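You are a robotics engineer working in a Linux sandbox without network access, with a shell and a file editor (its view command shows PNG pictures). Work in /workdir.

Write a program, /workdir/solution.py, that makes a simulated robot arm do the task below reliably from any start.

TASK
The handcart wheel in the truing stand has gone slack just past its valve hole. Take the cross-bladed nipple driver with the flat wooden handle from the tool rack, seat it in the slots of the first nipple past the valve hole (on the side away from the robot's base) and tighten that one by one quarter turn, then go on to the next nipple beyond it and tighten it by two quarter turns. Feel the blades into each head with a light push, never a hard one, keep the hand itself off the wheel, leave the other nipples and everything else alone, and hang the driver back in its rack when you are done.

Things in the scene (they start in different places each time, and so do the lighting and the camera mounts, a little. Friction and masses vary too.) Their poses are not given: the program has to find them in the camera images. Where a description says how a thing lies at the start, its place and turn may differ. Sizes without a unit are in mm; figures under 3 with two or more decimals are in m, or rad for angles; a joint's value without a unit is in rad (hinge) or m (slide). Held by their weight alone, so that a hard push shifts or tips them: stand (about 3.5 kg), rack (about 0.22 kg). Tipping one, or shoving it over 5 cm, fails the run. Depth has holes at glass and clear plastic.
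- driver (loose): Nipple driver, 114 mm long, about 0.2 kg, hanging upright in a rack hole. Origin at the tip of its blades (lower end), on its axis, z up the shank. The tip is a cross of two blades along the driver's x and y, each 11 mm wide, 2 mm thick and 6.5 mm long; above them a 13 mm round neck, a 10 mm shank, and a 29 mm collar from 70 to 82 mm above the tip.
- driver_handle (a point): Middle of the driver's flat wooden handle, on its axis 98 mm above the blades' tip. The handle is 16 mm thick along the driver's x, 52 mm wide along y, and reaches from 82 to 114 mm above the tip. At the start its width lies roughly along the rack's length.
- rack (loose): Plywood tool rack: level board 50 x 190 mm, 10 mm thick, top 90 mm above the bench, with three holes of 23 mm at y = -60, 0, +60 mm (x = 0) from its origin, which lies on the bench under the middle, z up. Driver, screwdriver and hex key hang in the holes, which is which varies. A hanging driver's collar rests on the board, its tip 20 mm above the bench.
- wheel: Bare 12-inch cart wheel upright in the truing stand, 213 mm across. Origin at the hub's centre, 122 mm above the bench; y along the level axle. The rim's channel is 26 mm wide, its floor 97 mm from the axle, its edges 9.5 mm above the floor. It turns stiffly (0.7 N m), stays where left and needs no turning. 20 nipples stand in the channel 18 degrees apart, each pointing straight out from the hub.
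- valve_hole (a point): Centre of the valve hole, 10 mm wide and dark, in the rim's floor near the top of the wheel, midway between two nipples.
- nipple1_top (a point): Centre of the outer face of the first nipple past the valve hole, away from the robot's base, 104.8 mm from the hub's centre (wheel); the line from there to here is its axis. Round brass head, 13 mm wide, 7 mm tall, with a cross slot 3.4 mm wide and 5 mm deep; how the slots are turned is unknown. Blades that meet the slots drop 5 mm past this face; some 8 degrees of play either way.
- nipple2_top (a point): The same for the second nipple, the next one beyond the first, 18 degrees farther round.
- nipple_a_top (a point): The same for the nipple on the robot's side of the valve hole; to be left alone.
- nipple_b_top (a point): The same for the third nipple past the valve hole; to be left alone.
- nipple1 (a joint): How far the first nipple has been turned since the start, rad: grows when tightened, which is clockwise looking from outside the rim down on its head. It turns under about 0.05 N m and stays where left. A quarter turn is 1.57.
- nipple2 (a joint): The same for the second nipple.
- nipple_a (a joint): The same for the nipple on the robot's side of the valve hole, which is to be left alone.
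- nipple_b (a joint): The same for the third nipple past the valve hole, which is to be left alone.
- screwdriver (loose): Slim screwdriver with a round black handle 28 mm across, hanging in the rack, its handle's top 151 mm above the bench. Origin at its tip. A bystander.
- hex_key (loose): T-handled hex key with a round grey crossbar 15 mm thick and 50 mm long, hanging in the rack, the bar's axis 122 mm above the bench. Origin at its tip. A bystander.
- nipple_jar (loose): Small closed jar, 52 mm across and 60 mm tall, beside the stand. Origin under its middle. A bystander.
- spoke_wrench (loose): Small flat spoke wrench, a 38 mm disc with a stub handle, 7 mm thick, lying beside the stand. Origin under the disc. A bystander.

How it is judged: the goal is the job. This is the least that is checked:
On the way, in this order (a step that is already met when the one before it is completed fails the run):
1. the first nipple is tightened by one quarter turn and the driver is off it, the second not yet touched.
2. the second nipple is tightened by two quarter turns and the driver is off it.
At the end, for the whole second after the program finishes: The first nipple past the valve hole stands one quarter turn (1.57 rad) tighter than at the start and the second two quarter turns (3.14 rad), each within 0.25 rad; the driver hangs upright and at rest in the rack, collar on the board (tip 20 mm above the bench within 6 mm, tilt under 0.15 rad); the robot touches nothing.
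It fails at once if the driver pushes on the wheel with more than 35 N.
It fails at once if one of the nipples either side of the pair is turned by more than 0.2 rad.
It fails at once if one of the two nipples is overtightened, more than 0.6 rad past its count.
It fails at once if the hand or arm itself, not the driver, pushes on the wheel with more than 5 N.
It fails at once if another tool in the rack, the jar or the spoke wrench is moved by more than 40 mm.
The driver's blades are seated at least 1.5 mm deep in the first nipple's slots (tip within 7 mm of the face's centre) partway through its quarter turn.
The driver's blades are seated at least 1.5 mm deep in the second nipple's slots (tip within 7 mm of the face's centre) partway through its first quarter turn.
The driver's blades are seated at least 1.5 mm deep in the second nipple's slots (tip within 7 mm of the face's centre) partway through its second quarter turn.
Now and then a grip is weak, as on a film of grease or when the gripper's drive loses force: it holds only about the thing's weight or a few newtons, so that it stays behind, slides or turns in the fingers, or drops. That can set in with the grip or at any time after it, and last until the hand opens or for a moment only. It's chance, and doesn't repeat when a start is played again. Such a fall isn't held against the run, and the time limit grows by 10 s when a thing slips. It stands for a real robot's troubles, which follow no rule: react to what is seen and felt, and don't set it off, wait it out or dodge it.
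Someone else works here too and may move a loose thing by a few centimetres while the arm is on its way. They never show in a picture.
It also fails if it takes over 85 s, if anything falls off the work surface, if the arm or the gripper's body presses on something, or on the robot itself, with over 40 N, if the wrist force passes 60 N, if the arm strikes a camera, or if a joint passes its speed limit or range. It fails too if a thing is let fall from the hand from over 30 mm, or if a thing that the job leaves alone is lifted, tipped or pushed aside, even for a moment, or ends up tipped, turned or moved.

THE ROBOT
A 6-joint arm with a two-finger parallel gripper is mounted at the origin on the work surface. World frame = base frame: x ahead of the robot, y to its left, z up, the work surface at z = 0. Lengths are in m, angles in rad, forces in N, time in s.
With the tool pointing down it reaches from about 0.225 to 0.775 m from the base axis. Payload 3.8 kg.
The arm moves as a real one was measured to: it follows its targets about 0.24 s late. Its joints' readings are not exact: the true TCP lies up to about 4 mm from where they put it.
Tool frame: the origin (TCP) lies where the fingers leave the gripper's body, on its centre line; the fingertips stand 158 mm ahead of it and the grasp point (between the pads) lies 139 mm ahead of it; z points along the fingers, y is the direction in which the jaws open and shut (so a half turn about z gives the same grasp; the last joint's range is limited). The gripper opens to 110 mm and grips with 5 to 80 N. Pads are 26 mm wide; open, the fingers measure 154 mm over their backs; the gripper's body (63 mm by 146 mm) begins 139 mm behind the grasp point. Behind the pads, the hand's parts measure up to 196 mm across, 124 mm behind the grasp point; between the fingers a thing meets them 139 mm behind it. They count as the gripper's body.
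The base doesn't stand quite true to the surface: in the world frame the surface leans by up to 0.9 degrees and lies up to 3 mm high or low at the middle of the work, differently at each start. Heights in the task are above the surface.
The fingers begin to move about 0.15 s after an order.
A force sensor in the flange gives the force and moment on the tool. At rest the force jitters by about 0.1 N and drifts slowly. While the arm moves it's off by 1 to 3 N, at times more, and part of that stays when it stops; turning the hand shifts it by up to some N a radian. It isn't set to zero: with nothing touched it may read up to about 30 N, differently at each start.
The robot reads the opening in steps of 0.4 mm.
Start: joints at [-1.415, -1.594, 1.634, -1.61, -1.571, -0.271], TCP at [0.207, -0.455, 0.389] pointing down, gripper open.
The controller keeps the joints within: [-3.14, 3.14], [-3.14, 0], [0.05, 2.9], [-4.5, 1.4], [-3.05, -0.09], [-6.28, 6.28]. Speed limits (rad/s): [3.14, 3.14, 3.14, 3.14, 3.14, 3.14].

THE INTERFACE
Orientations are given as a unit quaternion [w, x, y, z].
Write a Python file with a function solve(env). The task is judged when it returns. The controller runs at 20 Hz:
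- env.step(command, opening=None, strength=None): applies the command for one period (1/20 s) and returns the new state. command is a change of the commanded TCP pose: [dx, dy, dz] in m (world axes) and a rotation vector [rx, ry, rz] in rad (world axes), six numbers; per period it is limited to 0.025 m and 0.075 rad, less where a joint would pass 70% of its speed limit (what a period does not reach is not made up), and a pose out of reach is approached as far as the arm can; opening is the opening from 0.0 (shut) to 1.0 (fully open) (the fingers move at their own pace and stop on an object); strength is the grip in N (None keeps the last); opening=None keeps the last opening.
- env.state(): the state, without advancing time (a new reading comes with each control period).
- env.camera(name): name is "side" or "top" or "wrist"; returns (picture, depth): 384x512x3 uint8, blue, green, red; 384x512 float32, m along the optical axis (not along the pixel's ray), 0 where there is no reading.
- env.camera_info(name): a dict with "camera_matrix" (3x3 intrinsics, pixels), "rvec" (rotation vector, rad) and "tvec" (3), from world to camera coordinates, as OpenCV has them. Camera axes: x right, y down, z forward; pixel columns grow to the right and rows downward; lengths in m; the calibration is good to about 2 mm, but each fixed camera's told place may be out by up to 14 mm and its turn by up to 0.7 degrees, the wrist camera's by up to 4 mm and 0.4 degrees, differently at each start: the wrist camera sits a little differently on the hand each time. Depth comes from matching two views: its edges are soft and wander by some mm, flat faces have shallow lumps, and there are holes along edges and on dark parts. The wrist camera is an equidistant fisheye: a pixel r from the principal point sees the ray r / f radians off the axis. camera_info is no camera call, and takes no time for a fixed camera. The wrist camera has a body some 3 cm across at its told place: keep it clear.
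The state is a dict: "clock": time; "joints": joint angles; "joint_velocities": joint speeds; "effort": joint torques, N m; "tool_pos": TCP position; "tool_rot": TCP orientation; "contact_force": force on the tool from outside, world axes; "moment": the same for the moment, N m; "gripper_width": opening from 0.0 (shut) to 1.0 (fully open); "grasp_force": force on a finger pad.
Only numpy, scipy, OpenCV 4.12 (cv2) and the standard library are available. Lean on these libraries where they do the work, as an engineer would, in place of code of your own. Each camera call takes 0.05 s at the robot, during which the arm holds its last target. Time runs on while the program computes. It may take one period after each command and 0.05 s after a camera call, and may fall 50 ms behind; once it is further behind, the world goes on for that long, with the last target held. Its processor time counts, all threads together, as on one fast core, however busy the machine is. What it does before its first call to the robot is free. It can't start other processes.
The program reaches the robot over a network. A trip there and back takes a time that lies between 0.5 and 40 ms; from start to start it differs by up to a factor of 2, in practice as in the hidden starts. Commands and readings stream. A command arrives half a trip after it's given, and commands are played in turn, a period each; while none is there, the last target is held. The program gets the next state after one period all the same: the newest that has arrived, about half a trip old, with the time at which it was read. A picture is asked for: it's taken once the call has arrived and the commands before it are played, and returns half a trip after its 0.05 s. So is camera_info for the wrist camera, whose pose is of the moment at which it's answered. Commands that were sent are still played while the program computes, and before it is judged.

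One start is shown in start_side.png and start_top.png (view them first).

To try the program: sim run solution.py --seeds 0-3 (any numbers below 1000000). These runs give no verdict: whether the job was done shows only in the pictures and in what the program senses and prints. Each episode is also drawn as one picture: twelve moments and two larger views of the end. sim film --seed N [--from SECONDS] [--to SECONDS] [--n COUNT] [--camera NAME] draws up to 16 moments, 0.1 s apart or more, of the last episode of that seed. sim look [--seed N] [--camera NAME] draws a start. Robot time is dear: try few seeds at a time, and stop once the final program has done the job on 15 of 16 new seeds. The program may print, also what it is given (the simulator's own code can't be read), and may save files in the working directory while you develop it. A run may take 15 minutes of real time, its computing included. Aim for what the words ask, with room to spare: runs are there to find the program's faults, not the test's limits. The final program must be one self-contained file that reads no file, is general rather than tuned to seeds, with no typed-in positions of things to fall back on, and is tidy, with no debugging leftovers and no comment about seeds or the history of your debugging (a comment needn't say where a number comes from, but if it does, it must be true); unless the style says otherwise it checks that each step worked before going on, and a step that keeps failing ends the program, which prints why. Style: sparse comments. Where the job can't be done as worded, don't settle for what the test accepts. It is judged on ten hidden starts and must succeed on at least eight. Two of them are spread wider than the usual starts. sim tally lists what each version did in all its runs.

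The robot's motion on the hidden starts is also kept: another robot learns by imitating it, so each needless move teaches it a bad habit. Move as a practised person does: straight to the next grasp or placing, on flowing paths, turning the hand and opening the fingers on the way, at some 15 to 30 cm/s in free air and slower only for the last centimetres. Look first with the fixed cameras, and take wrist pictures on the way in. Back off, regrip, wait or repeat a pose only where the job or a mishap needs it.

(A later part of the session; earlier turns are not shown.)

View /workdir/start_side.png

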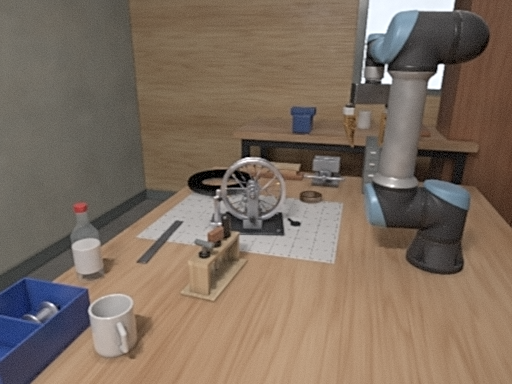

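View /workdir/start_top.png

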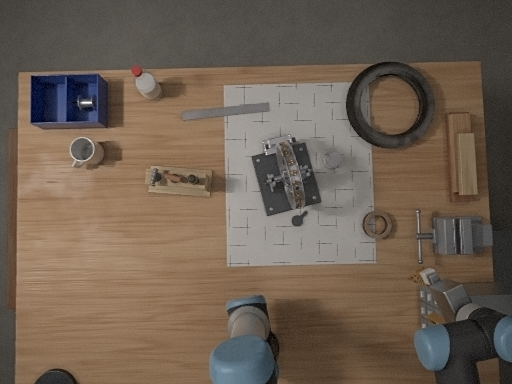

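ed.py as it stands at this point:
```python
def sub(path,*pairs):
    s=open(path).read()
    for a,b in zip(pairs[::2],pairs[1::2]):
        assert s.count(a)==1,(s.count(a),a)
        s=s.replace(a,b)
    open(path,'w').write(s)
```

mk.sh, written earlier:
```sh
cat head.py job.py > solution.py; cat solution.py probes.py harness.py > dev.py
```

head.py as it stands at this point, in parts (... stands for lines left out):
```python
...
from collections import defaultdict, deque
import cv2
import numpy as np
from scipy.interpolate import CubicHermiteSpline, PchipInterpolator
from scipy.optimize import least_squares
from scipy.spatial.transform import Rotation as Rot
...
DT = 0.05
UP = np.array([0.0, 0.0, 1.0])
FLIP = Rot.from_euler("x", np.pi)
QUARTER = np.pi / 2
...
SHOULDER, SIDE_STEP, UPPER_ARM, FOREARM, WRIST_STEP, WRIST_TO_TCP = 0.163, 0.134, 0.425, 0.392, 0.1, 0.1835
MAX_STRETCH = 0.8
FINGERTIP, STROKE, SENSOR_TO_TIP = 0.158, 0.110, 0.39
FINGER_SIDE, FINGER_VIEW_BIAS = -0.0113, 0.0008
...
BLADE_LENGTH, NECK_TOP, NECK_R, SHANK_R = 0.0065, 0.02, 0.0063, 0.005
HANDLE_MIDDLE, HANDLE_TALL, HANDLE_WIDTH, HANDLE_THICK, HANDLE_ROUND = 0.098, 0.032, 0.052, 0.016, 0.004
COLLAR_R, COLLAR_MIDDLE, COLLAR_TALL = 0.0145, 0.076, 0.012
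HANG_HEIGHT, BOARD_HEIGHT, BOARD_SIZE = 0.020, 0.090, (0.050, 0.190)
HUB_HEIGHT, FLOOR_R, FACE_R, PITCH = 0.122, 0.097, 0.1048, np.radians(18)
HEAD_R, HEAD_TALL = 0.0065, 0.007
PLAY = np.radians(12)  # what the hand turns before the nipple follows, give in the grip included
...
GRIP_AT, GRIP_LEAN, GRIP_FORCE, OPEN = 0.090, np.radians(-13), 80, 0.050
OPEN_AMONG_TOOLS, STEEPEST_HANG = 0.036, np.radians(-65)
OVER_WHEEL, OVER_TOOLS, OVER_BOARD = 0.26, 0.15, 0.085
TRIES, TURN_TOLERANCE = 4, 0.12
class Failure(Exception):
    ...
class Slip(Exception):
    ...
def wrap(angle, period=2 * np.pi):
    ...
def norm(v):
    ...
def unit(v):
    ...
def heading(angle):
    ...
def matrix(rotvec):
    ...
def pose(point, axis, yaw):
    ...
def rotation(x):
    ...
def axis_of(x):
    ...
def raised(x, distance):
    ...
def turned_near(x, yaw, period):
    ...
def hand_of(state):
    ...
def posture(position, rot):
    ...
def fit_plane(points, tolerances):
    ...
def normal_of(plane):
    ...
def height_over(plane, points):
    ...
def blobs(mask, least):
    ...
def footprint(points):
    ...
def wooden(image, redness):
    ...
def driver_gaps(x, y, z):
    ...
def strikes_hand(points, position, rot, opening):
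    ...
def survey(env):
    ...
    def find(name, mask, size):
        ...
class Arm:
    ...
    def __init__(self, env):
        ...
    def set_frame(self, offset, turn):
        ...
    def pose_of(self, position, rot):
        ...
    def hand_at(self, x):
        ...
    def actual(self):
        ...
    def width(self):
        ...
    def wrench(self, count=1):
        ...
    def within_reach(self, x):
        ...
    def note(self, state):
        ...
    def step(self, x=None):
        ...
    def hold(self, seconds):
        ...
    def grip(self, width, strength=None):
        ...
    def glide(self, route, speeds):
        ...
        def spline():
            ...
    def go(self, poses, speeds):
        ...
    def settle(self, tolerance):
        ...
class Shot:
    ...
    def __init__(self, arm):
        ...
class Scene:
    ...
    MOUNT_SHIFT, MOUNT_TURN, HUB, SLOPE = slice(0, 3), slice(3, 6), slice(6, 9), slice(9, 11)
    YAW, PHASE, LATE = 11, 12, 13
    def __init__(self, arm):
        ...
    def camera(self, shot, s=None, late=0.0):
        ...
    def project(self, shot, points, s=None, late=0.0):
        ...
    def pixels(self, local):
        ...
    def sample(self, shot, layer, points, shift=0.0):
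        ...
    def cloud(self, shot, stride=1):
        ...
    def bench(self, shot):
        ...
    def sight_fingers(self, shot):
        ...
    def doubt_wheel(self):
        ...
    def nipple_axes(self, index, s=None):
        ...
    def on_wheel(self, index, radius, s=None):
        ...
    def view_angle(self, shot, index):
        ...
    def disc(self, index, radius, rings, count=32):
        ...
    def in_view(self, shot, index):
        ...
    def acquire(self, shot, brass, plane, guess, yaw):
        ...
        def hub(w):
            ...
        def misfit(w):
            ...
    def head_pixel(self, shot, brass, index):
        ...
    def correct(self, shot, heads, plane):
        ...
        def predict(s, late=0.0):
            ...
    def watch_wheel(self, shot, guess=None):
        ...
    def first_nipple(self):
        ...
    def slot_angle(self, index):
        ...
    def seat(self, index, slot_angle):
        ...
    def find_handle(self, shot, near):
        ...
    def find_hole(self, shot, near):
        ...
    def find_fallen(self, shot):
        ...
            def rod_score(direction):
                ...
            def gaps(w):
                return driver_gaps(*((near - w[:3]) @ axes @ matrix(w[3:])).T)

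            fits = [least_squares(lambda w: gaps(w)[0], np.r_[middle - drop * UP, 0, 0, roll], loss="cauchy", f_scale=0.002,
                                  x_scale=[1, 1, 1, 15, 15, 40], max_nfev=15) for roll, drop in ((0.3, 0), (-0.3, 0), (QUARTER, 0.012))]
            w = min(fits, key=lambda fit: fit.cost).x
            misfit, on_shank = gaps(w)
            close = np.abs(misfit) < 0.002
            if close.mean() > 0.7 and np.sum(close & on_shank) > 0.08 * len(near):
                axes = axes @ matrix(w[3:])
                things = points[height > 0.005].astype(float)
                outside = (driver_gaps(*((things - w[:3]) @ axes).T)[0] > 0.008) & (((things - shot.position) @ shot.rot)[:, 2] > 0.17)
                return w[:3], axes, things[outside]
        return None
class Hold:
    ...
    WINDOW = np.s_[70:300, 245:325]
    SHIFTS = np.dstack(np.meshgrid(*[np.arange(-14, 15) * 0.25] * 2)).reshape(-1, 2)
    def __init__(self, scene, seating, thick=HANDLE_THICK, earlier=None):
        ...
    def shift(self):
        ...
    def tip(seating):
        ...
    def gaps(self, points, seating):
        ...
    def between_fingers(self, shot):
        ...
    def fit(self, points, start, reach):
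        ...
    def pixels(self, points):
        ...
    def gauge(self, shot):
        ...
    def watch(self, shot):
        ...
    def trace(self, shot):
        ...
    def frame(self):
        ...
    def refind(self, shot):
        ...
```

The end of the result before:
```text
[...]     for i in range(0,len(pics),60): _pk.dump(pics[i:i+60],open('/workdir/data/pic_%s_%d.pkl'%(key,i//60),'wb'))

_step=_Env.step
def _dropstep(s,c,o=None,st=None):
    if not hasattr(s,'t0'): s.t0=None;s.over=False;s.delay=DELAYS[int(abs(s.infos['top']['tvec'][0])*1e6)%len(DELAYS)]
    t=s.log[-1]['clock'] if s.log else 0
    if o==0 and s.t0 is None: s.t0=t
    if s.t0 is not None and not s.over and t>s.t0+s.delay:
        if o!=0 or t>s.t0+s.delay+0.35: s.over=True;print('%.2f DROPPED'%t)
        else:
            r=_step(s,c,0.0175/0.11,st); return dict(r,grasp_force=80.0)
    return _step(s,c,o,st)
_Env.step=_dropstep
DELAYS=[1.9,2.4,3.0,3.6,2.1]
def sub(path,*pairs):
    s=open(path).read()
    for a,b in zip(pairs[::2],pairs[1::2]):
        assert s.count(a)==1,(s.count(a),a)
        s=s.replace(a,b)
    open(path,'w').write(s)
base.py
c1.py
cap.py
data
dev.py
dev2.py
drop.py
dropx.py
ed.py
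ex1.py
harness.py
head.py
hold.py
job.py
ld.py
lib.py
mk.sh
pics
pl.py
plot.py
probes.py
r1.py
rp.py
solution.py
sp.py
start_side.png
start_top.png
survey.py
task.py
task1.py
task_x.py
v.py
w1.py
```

```bash
cd /workdir && sed -n 358,492p head.py; cat ld.py rp.py
```

```text

    def camera(self, shot, s=None, late=0.0):
        """The camera's position and axes in the world."""
        s = self.s if s is None else s
        late += s[self.LATE]
        rot = matrix(shot.spin * late) @ shot.rot
        return (shot.position + shot.velocity * late + rot @ (self.mount + s[self.MOUNT_SHIFT]),
                rot @ self.mount_rot @ matrix(s[self.MOUNT_TURN]))

    def project(self, shot, points, s=None, late=0.0):
        origin, axes = self.camera(shot, s, late)
        return self.pixels((points - origin) @ axes)

    def pixels(self, local):
        side = norm(local[..., :2])[..., None] + 1e-12
        return self.centre + self.focal * np.arctan2(side, local[..., 2:]) * local[..., :2] / side

    def sample(self, shot, layer, points, shift=0.0):
        """A picture layer's values where a 2-D array of world points is seen."""
        pixels = (self.project(shot, points) + shift).astype(np.float32)
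        return cv2.remap(layer, pixels, None, cv2.INTER_LINEAR)

    def cloud(self, shot, stride=1):
        """World points for the pixels, NaN where there is no depth."""
        origin, axes = self.camera(shot)
        depth = shot.depth[::stride, ::stride]
        local = self.rays[::stride, ::stride] * np.where(depth > 0, depth, np.nan)[..., None]
        return cv2.transform(local, np.c_[axes, origin])

    def bench(self, shot):
        points = self.cloud(shot, 6)
        near = norm(points[..., :2] - shot.position[:2]) < 0.35
        points = points[near & (np.abs(points[..., 2]) < 0.025)]
        return fit_plane(points, (0.01, 0.005, 0.003, 0.002))

    def sight_fingers(self, shot):
        """Correct the mount by the open fingers, which stand at a known place in the hand."""
        points = (self.rays[190:] * shot.depth[190:, :, None]).reshape(-1, 3) @ self.mount_rot.T + self.mount
        x, y, z = points.T
        y = y[(np.abs(x + 0.012) < 0.008) & (np.abs(y) > 0.015) & (np.abs(y) < 0.055) & (z > 0.11) & (z < 0.15)]
        if min((y > 0).sum(), (y < 0).sum()) < 20:
            return
        self.grip_y = (np.median(y[y > 0]) + np.median(y[y < 0])) / 2 - FINGER_VIEW_BIAS
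        side = np.median(x[(x < 0) & (np.abs(z - 0.11) < 0.01) & (np.abs(np.abs(points[:, 1] - self.grip_y) - 0.032) < 0.003)])
        for axis, error in enumerate((side - FINGER_SIDE, self.grip_y)):
            slope = np.zeros(len(self.s))
            slope[axis] = 1
            slope[self.MOUNT_TURN] = np.cross(0.12 * UP - self.mount, np.eye(3)[axis]) @ self.mount_rot
            gain = self.cov @ slope / (slope @ self.cov @ slope + 0.0006 ** 2)
            self.s = self.s - gain * (error + slope @ self.s)
            self.cov = self.cov - np.outer(gain, slope @ self.cov)

    def doubt_wheel(self):
        """Allow for the wheel having been knocked."""
        self.cov[self.HUB, self.HUB] += np.eye(3) * 0.001 ** 2
        self.cov[self.PHASE, self.PHASE] += 0.02 ** 2

    def nipple_axes(self, index, s=None):
        """Axes of the place index nipples round the rim: along it, along the axle, outward."""
        s = self.s if s is None else s
        lean = matrix([s[self.SLOPE][1], -s[self.SLOPE][0], 0])
        return lean @ matrix(s[self.YAW] * UP) @ matrix([0, s[self.PHASE] + index * PITCH, 0])

    def on_wheel(self, index, radius, s=None):
        s = self.s if s is None else s
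        return s[self.HUB] + radius * self.nipple_axes(index, s)[:, 2]

    def view_angle(self, shot, index):
        towards = unit(self.camera(shot)[0] - self.on_wheel(index, FACE_R))
        return np.arccos(towards @ self.nipple_axes(index)[:, 2])

    def disc(self, index, radius, rings, count=32):
        """Rings of points round the axis at a place on the wheel."""
        angles = np.arange(count) * 2 * np.pi / count
        circle = np.c_[np.cos(angles), np.sin(angles)] @ self.nipple_axes(index)[:, :2].T
        return self.on_wheel(index, radius) + np.multiply.outer(rings, circle)

    def in_view(self, shot, index):
        if self.view_angle(shot, index) > np.radians(40):
            return False
        points = self.disc(index, FACE_R, [0.004, 0.009])
        pixels = self.project(shot, points).round().astype(int)
        if (pixels < 20).any() or (pixels > [491, 363]).any() or (norm(shot.hidden - pixels.mean((0, 1))) < 17).any():
            return False
        origin, axes = self.camera(shot)
        depth = shot.depth[pixels[..., 1], pixels[..., 0]]
        return not ((depth > 0) & (depth < (points - origin) @ axes[:, 2] - 0.025)).any()

    def acquire(self, shot, brass, plane, guess, yaw):
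        """First fix of the wheel: a circle through the rim's depth, then the brass heads' phase."""
        points = self.cloud(shot, 2)
        height = height_over(plane, points)
        rim = points[(norm(points[..., :2] - guess) < 0.12) & (height > 0.165) & (height < 0.235)]
        if len(rim) < 600:
            return False
        rim = rim[::3]

        def hub(w):
            return np.r_[w[:2], plane @ [w[0], w[1], 1] + HUB_HEIGHT]

        def misfit(w):
            along, across, up = Rot.from_rotvec(-w[2] * UP).apply(rim - hub(w)).T
            return np.r_[np.hypot(along, up) - (FLOOR_R + 0.004), across / 3]

        w = least_squares(misfit, np.r_[guess, yaw], loss="soft_l1", f_scale=0.005, xtol=1e-4).x
        self.s[self.HUB], self.s[self.YAW], self.s[self.SLOPE] = hub(w), w[2], plane[:2]
        places = np.arange(-2, 2, 1 / 12)
        line = np.array([self.on_wheel(i, FACE_R - HEAD_TALL / 2) for i in places])
        strip = line + np.multiply.outer([-0.003, 0, 0.003], self.nipple_axes(0)[:, 1])[:, None]
        wave = self.sample(shot, brass, strip).mean(0) @ np.exp(2j * np.pi * places) / len(places)
        self.s[self.PHASE] = np.angle(wave) / (2 * np.pi) * PITCH * (abs(wave) > 0.02)
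        return abs(wave) > 0.02

    def head_pixel(self, shot, brass, index):
        """Centroid of a brass head's outline, or None where it isn't seen whole."""
        middle = self.on_wheel(index, FACE_R - HEAD_TALL / 2)
        expected = self.project(shot, middle)
        scale = self.focal / norm(middle - self.camera(shot)[0])
        grid = np.dstack(np.meshgrid(*[np.arange(-30, 31) * 0.0004] * 2))
        radius = norm(grid)
        patch = cv2.remap(brass, (expected + grid * scale).astype(np.float32), None, cv2.INTER_LINEAR)
        peak = np.where(radius < 0.007, cv2.GaussianBlur(patch, (0, 0), 9), -1).argmax()
        expected = expected + grid.reshape(-1, 2)[peak] * scale
        patch = cv2.remap(brass, (expected + grid * scale).astype(np.float32), None, cv2.INTER_LINEAR)
        head, floor = np.median(patch[radius < 0.005]), np.median(patch[(radius > 0.009) & (radius < 0.012)])
        labels = cv2.connectedComponents((patch > (head + floor) / 2).astype(np.uint8))[1]
        blob = labels == np.bincount(labels[radius < 0.004], minlength=2)[1:].argmax() + 1
        view = self.view_angle(shot, index)
        area = np.pi * HEAD_R ** 2 * np.cos(view) + 2 * HEAD_R * HEAD_TALL * np.sin(view)
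        if head - floor < 0.07 or not 0.75 < blob.sum() * 0.0004 ** 2 / area < 1.4 or radius[blob].max() > 0.0119:
            return None
        return expected + grid[blob].mean(0) * scale

    def correct(self, shot, heads, plane):
        """Iterated Kalman update from the heads' pixels and the bench as the camera sees it."""
import pickle,numpy as np
def load(key):
    d=pickle.load(open('data/run_%s.pkl'%key,'rb'));d['pics']=[]
    for i in range((d['n']+59)//60): d['pics']+=pickle.load(open('data/pic_%s_%d.pkl'%(key,i),'rb'))
    for p in d['pics']: p['im']=(p['im'][0],p['im'][1].astype('f4')/20000);p['t']=p['s1']['clock']
    return d
from ld import *
import importlib,sys
class E: pass
def mk(d,B):
    arm=E();arm.env=E();arm.state=d['first'];arm.env.camera_info=lambda n:d['infos']['wrist'];sc=B.Scene(arm)
    L=sorted({s['clock']:s for s in d['log']+[p['s1'] for p in d['pics']]}.values(),key=lambda s:s['clock'])
    def shot(p):
        arm.env.camera=lambda n:p['im'];arm.env.state=lambda:p['s1'];arm.note=lambda s:0;arm.history=[s for s in L if s['clock']<=p['t']][-6:]
        return B.Shot(arm)
    return sc,shot
```

```bash
cd /workdir && cat > /tmp/e.py <<'E'
from ed import sub
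sub('head.py','''                things = points[height > 0.005].astype(float)
                outside = (driver_gaps(*((things - w[:3]) @ axes).T)[0] > 0.008) & (((things - shot.position) @ shot.rot)[:, 2] > 0.17)
                return w[:3], axes, things[outside]
''','''                hand = (np.abs((points - shot.position) @ shot.rot) < [0.03, 0.1, 0.17]).all(2)
                things = points[(height > 0.005) & (cv2.dilate(hand.astype(np.uint8), np.ones((15, 15))) == 0)].astype(float)
                return w[:3], axes, things[driver_gaps(*((things - w[:3]) @ axes).T)[0] > 0.008]
''')
E
PYTHONPATH=. python /tmp/e.py; sh mk.sh; cat dev.py drop.py dropx.py > dev2.py; sim run dev2.py --seeds 20,22,24,26 | grep -v -E "printed|holes"
```

```text
seed 20: ran (46.94 s, 0.93 s of it while the program computed)
  peaks (forces smoothed over 0.04 s; joint_speed as a share of its limit): {'wrist_N': 3.44, 'joint_speed': 0.53}
    2.72 wheel [ 0.52 -0.27  0.13] first 0 lean2 13 gaps [(7, -0.79), (7, 0.08), (7, 0.04)] votes [7, 7]
    5.95 pick [0.64 0.2  4.91] seating [  -1.17    0.98  151.12 -226.89] [-0.42  0.   -0.32 13.18] 636 bias 1.07 w 13.35 79.99
    8.81   moved [-35.63   0.    -6.66 575.2 ] (np.int64(0), np.int64(59)) w 17.57 0.0
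    8.81   ! approach Slip('the driver has moved in the fingers')
    the driver has moved in the fingers
    8.93   refind None
    8.86 DROPPED
    9.28   refind None
    10.84 fallen (array([ 0.54, -0.09,  0.02]), array([0.01, 0.99, 0.16]), array([-0.76,  0.63,  0.16]))
    10.84 plan pickup (array([ 0.54, -0.09,  0.01, -0.01, -0.  ,  5.59]), np.float64(-1.7453292519943295), 0.052)
    13.64 fallen (array([ 0.54, -0.09,  0.02]), array([-0.  ,  0.98,  0.17]), array([-0.76,  0.63,  0.17]))
    13.64 plan pickup (array([ 0.54, -0.09,  0.02,  0.49,  0.59,  5.59]), np.float64(-0.9773843811168246), 0.052)
    16.47 picked up True 47.44 [   2.84    0.98  157.13 -977.38]
    16.57   ! recover Slip('the fingers have lost the handle')
    the fingers have lost the handle
    19.77 fallen (array([ 0.54, -0.09,  0.02]), array([-0.01,  0.98,  0.17]), array([-0.75,  0.64,  0.17]))
    19.77 plan pickup (array([ 0.54, -0.09,  0.02,  0.51,  0.58,  5.58]), np.float64(-0.9773843811168246), 0.052)
    22.68 fallen (array([ 0.54, -0.1 ,  0.02]), array([0.  , 0.99, 0.17]), array([-0.76,  0.63,  0.17]))
    22.68 plan pickup (array([ 0.54, -0.09,  0.02,  0.58,  0.7 ,  5.59]), np.float64(-0.8377580409572782), 0.052)
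    26.24 picked up False 66.06 None
    28.45 fallen (array([ 0.54, -0.1 ,  0.02]), array([-0.01,  0.98,  0.17]), array([-0.77,  0.61,  0.17]))
    28.45 plan pickup (array([ 0.54, -0.1 ,  0.01,  0.  , -0.  ,  5.61]), np.float64(-1.7453292519943295), 0.052)
    30.69 fallen (array([ 0.54, -0.1 ,  0.02]), array([0.  , 0.98, 0.17]), array([-0.76,  0.63,  0.17]))
    30.69 plan pickup (array([ 0.54, -0.09,  0.02,  0.49,  0.59,  5.59]), np.float64(-0.9773843811168246), 0.052)
    34.81 picked up False 66.06 None
    36.98 fallen (array([ 0.54, -0.1 ,  0.02]), array([-0.  ,  0.99,  0.17]), array([-0.73,  0.66,  0.17]))
    36.98 plan pickup (array([ 0.54, -0.1 ,  0.01, -0.  , -0.01,  5.55]), np.float64(-1.7453292519943295), 0.052)
    39.23 fallen (array([ 0.54, -0.09,  0.02]), array([0.01, 0.98, 0.17]), array([-0.76,  0.62,  0.17]))
    39.23 plan pickup (array([ 0.54, -0.09,  0.02,  0.48,  0.6 ,  5.59]), np.float64(-0.9773843811168246), 0.052)
    43.29 picked up False 66.06 None
    43.29   ! recover Failure('the fallen driver cannot be picked up')
    stopped: the fallen driver cannot be picked up
    VERIFY slot change deg (a,1,2,b) [0.1, 0.9, 0.6, None] counted {0: 0.0, 1: 0.0}
    KEY 3442
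seed 22: ran (67.81 s, 0.38 s of it while the program computed)
  peaks (forces smoothed over 0.04 s; joint_speed as a share of its limit): {'wrist_N': 10.9, 'joint_speed': 0.5}
    2.86 wheel [ 0.58 -0.15  0.12] first 0 lean2 15 gaps [(7, 0.1), (7, -0.77), (7, 0.11), (3, -0.0)] votes [7, 7]
    6.24 pick [0.46 0.33 4.38] seating [  -0.21   -0.19  151.16 -226.89] [-1.18  0.   -1.24 26.1 ] 650 bias 0.35 w 13.35 79.99
    9.13 DROPPED
    9.18   ! approach Slip('the grip has gone weak')
    the grip has gone weak
    9.29   refind None
    9.65   refind None
    11.22 fallen (array([ 0.48, -0.01,  0.01]), array([ 0.04, -0.98,  0.18]), array([ 0.35, -0.92,  0.18]))
    11.22 plan pickup (array([ 0.48, -0.02,  0.01, -0.73, -0.24,  1.94]), np.float64(-0.9773843811168246), 0.052)
    16.77 fallen (array([ 0.48, -0.01,  0.01]), array([-0.01,  0.98,  0.19]), array([ 0.4 , -0.9 ,  0.19]))
    16.77 plan pickup (array([ 0.48, -0.01,  0.01, -0.72, -0.31,  1.99]), np.float64(-0.9773843811168246), 0.052)
    19.03 picked up True 48.49 [   4.08   -0.19  156.42 -977.38]
    25.83 hole [-0.58  1.41  0.45]
    28.48 lowered True [-0.05 -0.02 -2.12]
    29.73 recovered
    33.56 pick [0.46 0.32 6.14] seating [  -0.64   -0.19  151.27 -226.89] [ 0.32  0.   -0.93 10.99] 665 bias 0.45 w 13.35 80.0
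    37.42 hover mount [-0.44 -0.5  -0.03] tip [-21.83  -0.31 245.44] shift [0.25 0.25] yaw 6.56 mis 0.02
    39.12 insert 5.17 at [ 0.38 -0.07  5.42]
    41.35 turned err [ 0.4  -0.15  4.6 ] mount [-0.47 -0.59  0.18]
    45.12 hover mount [-0.51 -0.83 -0.64] tip [-21.78  -0.47 244.83] shift [0.25 0.25] yaw 7.14 mis 0.04
    46.92 insert 5.27 at [0.1  0.03 5.66]
    49.15 turned err [ 0.24 -0.03  4.75] mount [-0.53 -0.79 -0.62]
    52.19 hover mount [-0.49 -0.81 -0.71] tip [-21.79  -0.48 244.76] shift [0.25 0.25] yaw 7.14 mis 0.03
    54.04 insert 5.26 at [0.21 0.01 5.71]
    56.26 turned err [ 0.19 -0.14  4.73] mount [-0.49 -0.79 -0.69]
    59.84 hole [1.26 1.53 0.22]
    62.19 lowered True [0.1  0.03 0.65]
    63.11 DONE
    VERIFY slot change deg (a,1,2,b) [-0.4, 0.1, -1.0, None] counted {0: 1.57, 1: 3.14}
    KEY 45837
seed 24: ran (74.86 s, 1.48 s of it while the program computed)
  peaks (forces smoothed over 0.04 s; joint_speed as a share of its limit): {'wrist_N': 19.87, 'joint_speed': 0.55}
    2.55 wheel [ 0.52 -0.21  0.12] first 0 lean2 14 gaps [(6, 0.09), (7, -0.79), (7, 0.16), (4, 0.08)] votes [7, 7]
    6.20 pick [0.49 0.34 4.38] seating [  -4.5     4.78  151.33 -226.89] [-0.47  0.   -1.37 24.96] 615 bias 0.37 w 13.35 79.99
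    8.13 DROPPED
    8.18   ! approach Slip('the grip has gone weak')
    the grip has gone weak
    8.29   refind None
    8.65   refind None
    10.23 fallen (array([0.53, 0.1 , 0.01]), array([-0.03,  0.98,  0.19]), array([-0.09,  0.98,  0.19]))
    10.23 plan pickup (array([0.53, 0.11, 0.02, 0.66, 0.03, 4.8 ]), np.float64(-1.0995574287564276), 0.052)
    13.22 fallen (array([0.54, 0.1 , 0.01]), array([-0.02,  0.98,  0.2 ]), array([-0.11,  0.97,  0.2 ]))
    13.22 plan pickup (array([0.54, 0.11, 0.02, 0.67, 0.05, 4.82]), np.float64(-1.0995574287564276), 0.052)
    15.62 picked up True 48.14 [    0.07     4.78   157.69 -1099.56]
    19.88   ! carry_to_rack Slip('the fingers have lost the handle')
    19.88   ! recover Slip('the fingers have lost the handle')
    the fingers have lost the handle
    22.32 fallen (array([0.43, 0.08, 0.01]), array([0.01, 0.99, 0.17]), array([ 0.67, -0.72,  0.17]))
    22.32 plan pickup (array([ 0.43,  0.08,  0.01, -0.18, -0.18,  2.32]), np.float64(-1.4835298641951802), 0.052)
    26.52 fallen (array([0.42, 0.08, 0.01]), array([0.01, 0.98, 0.19]), array([ 0.65, -0.73,  0.19]))
    26.52 plan pickup (array([ 0.43,  0.08,  0.01, -0.2 , -0.19,  2.3 ]), np.float64(-1.4835298641951802), 0.052)
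    36.08 picked up False 66.06 None
    37.58 fallen (array([0.34, 0.44, 0.02]), array([-0.01,  0.98,  0.17]), array([-0.28, -0.94,  0.17]))
    37.58 plan pickup (array([ 0.34,  0.44,  0.02, -0.73,  0.23,  1.28]), np.float64(-0.9773843811168246), 0.052)
    40.54 fallen (array([0.34, 0.44, 0.02]), array([0.01, 0.99, 0.17]), array([-0.32, -0.93,  0.17]))
    40.54 plan pickup (array([ 0.34,  0.43,  0.02, -0.73,  0.24,  1.23]), np.float64(-0.9773843811168246), 0.052)
    42.88 picked up True 43.57 [  -0.18    4.78  156.4  -977.38]
    43.53   ! recover Slip('the fingers have lost the handle')
    the fingers have lost the handle
    46.74 fallen (array([0.37, 0.4 , 0.02]), array([-0.03,  0.98,  0.18]), array([-0.72,  0.67,  0.18]))
    46.74 plan pickup (array([ 0.37,  0.4 ,  0.01,  0.03, -0.01, -0.76]), np.float64(-1.7453292519943295), 0.052)
    50.92 fallen (array([0.37, 0.4 , 0.02]), array([-0.01,  0.98,  0.19]), array([-0.71,  0.68,  0.19]))
    50.92 plan pickup (array([ 0.36,  0.41,  0.02,  0.55,  0.56, -0.76]), np.float64(-0.9773843811168246), 0.052)
    54.73 picked up False 66.06 None
    56.84 fallen (array([0.37, 0.4 , 0.02]), array([-0.01,  0.98,  0.18]), array([-0.69,  0.7 ,  0.18]))
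    56.84 plan pickup (array([ 0.36,  0.4 ,  0.01,  0.2 ,  0.18, -0.79]), np.float64(-1.4835298641951802), 0.052)
    59.02 fallen (array([0.37, 0.4 , 0.02]), array([-0.02,  0.98,  0.19]), array([-0.71,  0.68,  0.19]))
    59.02 plan pickup (array([ 0.36,  0.41,  0.02,  0.56,  0.55, -0.76]), np.float64(-0.9773843811168246), 0.052)
    62.73 picked up False 66.06 None
    64.88 fallen (array([0.37, 0.4 , 0.02]), array([ 0.01, -0.98,  0.18]), array([-0.72,  0.67,  0.18]))
    64.88 plan pickup (array([ 0.37,  0.4 ,  0.01,  0.19,  0.19, -0.74]), np.float64(-1.4835298641951802), 0.052)
    67.08 fallen (array([0.37, 0.4 , 0.02]), array([-0.02,  0.98,  0.19]), array([-0.72,  0.67,  0.19]))
    67.08 plan pickup (array([ 0.36,  0.41,  0.02,  0.55,  0.56, -0.75]), np.float64(-0.9773843811168246), 0.052)
    70.23 picked up False 66.06 None
    70.23   ! recover Failure('the fallen driver cannot be picked up')
    stopped: the fallen driver cannot be picked up
    VERIFY slot change deg (a,1,2,b) [-1.7, 0.8, -0.1, None] counted {0: 0.0, 1: 0.0}
    KEY 47559
seed 26: ran (45.03 s, 0.82 s of it while the program computed)
  peaks (forces smoothed over 0.04 s; joint_speed as a share of its limit): {'wrist_N': 3.22, 'joint_speed': 0.53}
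    2.30 wheel [ 0.44 -0.24  0.13] first 0 lean2 18 gaps [(1, 0.1), (5, 0.06), (7, -0.6), (6, 0.08), (3, 0.06)] votes [7, 5]
    5.61 pick [0.54 0.3  4.38] seating [   0.95    1.58  151.57 -226.89] [-1.3   0.   -0.28 11.23] 652 bias 1.47 w 13.35 80.0
    7.88 DROPPED
    7.93   ! approach Slip('the grip has gone weak')
    the grip has gone weak
    8.05   refind None
    8.42   refind None
    9.98 fallen (array([ 0.54, -0.1 ,  0.01]), array([0.04, 0.98, 0.18]), array([-0.49,  0.85,  0.18]))
    9.98 plan pickup (array([ 0.54, -0.1 ,  0.01, -0.02,  0.04,  5.24]), np.float64(-1.7453292519943295), 0.052)
    13.15 fallen (array([ 0.54, -0.1 ,  0.01]), array([0.  , 0.98, 0.18]), array([-0.53,  0.83,  0.18]))
    13.15 plan pickup (array([ 0.54, -0.1 ,  0.01,  0.01,  0.01,  5.28]), np.float64(-1.7453292519943295), 0.052)
    23.63 picked up False 66.06 None
    24.89 fallen (array([0.38, 0.39, 0.01]), array([0.  , 0.98, 0.18]), array([-0.23, -0.95,  0.18]))
    24.89 plan pickup (array([ 0.38,  0.39,  0.01, -0.76,  0.18,  7.61]), np.float64(-0.9773843811168246), 0.052)
    27.90 fallen (array([0.39, 0.39, 0.01]), array([-0.  ,  0.98,  0.19]), array([-0.26, -0.95,  0.19]))
    27.90 plan pickup (array([ 0.38,  0.39,  0.01, -0.76,  0.21,  7.59]), np.float64(-0.9773843811168246), 0.052)
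    31.48 picked up False 66.06 None
    33.69 fallen (array([0.38, 0.39, 0.01]), array([0.02, 0.98, 0.18]), array([-0.23, -0.96,  0.18]))
    33.69 plan pickup (array([ 0.38,  0.39,  0.01, -0.75,  0.16,  7.61]), np.float64(-0.9773843811168246), 0.052)
    36.58 fallen (array([0.39, 0.39, 0.01]), array([-0.01,  0.98,  0.19]), array([-0.26, -0.95,  0.19]))
    36.58 plan pickup (array([ 0.38,  0.39,  0.01, -0.75,  0.21,  7.59]), np.float64(-0.9773843811168246), 0.052)
    40.08 picked up False 66.06 None
    40.08   ! recover Failure('the fallen driver cannot be picked up')
    stopped: the fallen driver cannot be picked up
    VERIFY slot change deg (a,1,2,b) [2.1, -3.2, 1.3, None] counted {0: 0.0, 1: 0.0}
    KEY 33546
seed 20 drawn, picture: /workdir/pics/film_57_20.png
seed 22 drawn, picture: /workdir/pics/film_57_22.png
seed 24 drawn, picture: /workdir/pics/film_57_24.png
seed 26 drawn, picture: /workdir/pics/film_57_26.png
4 run
```

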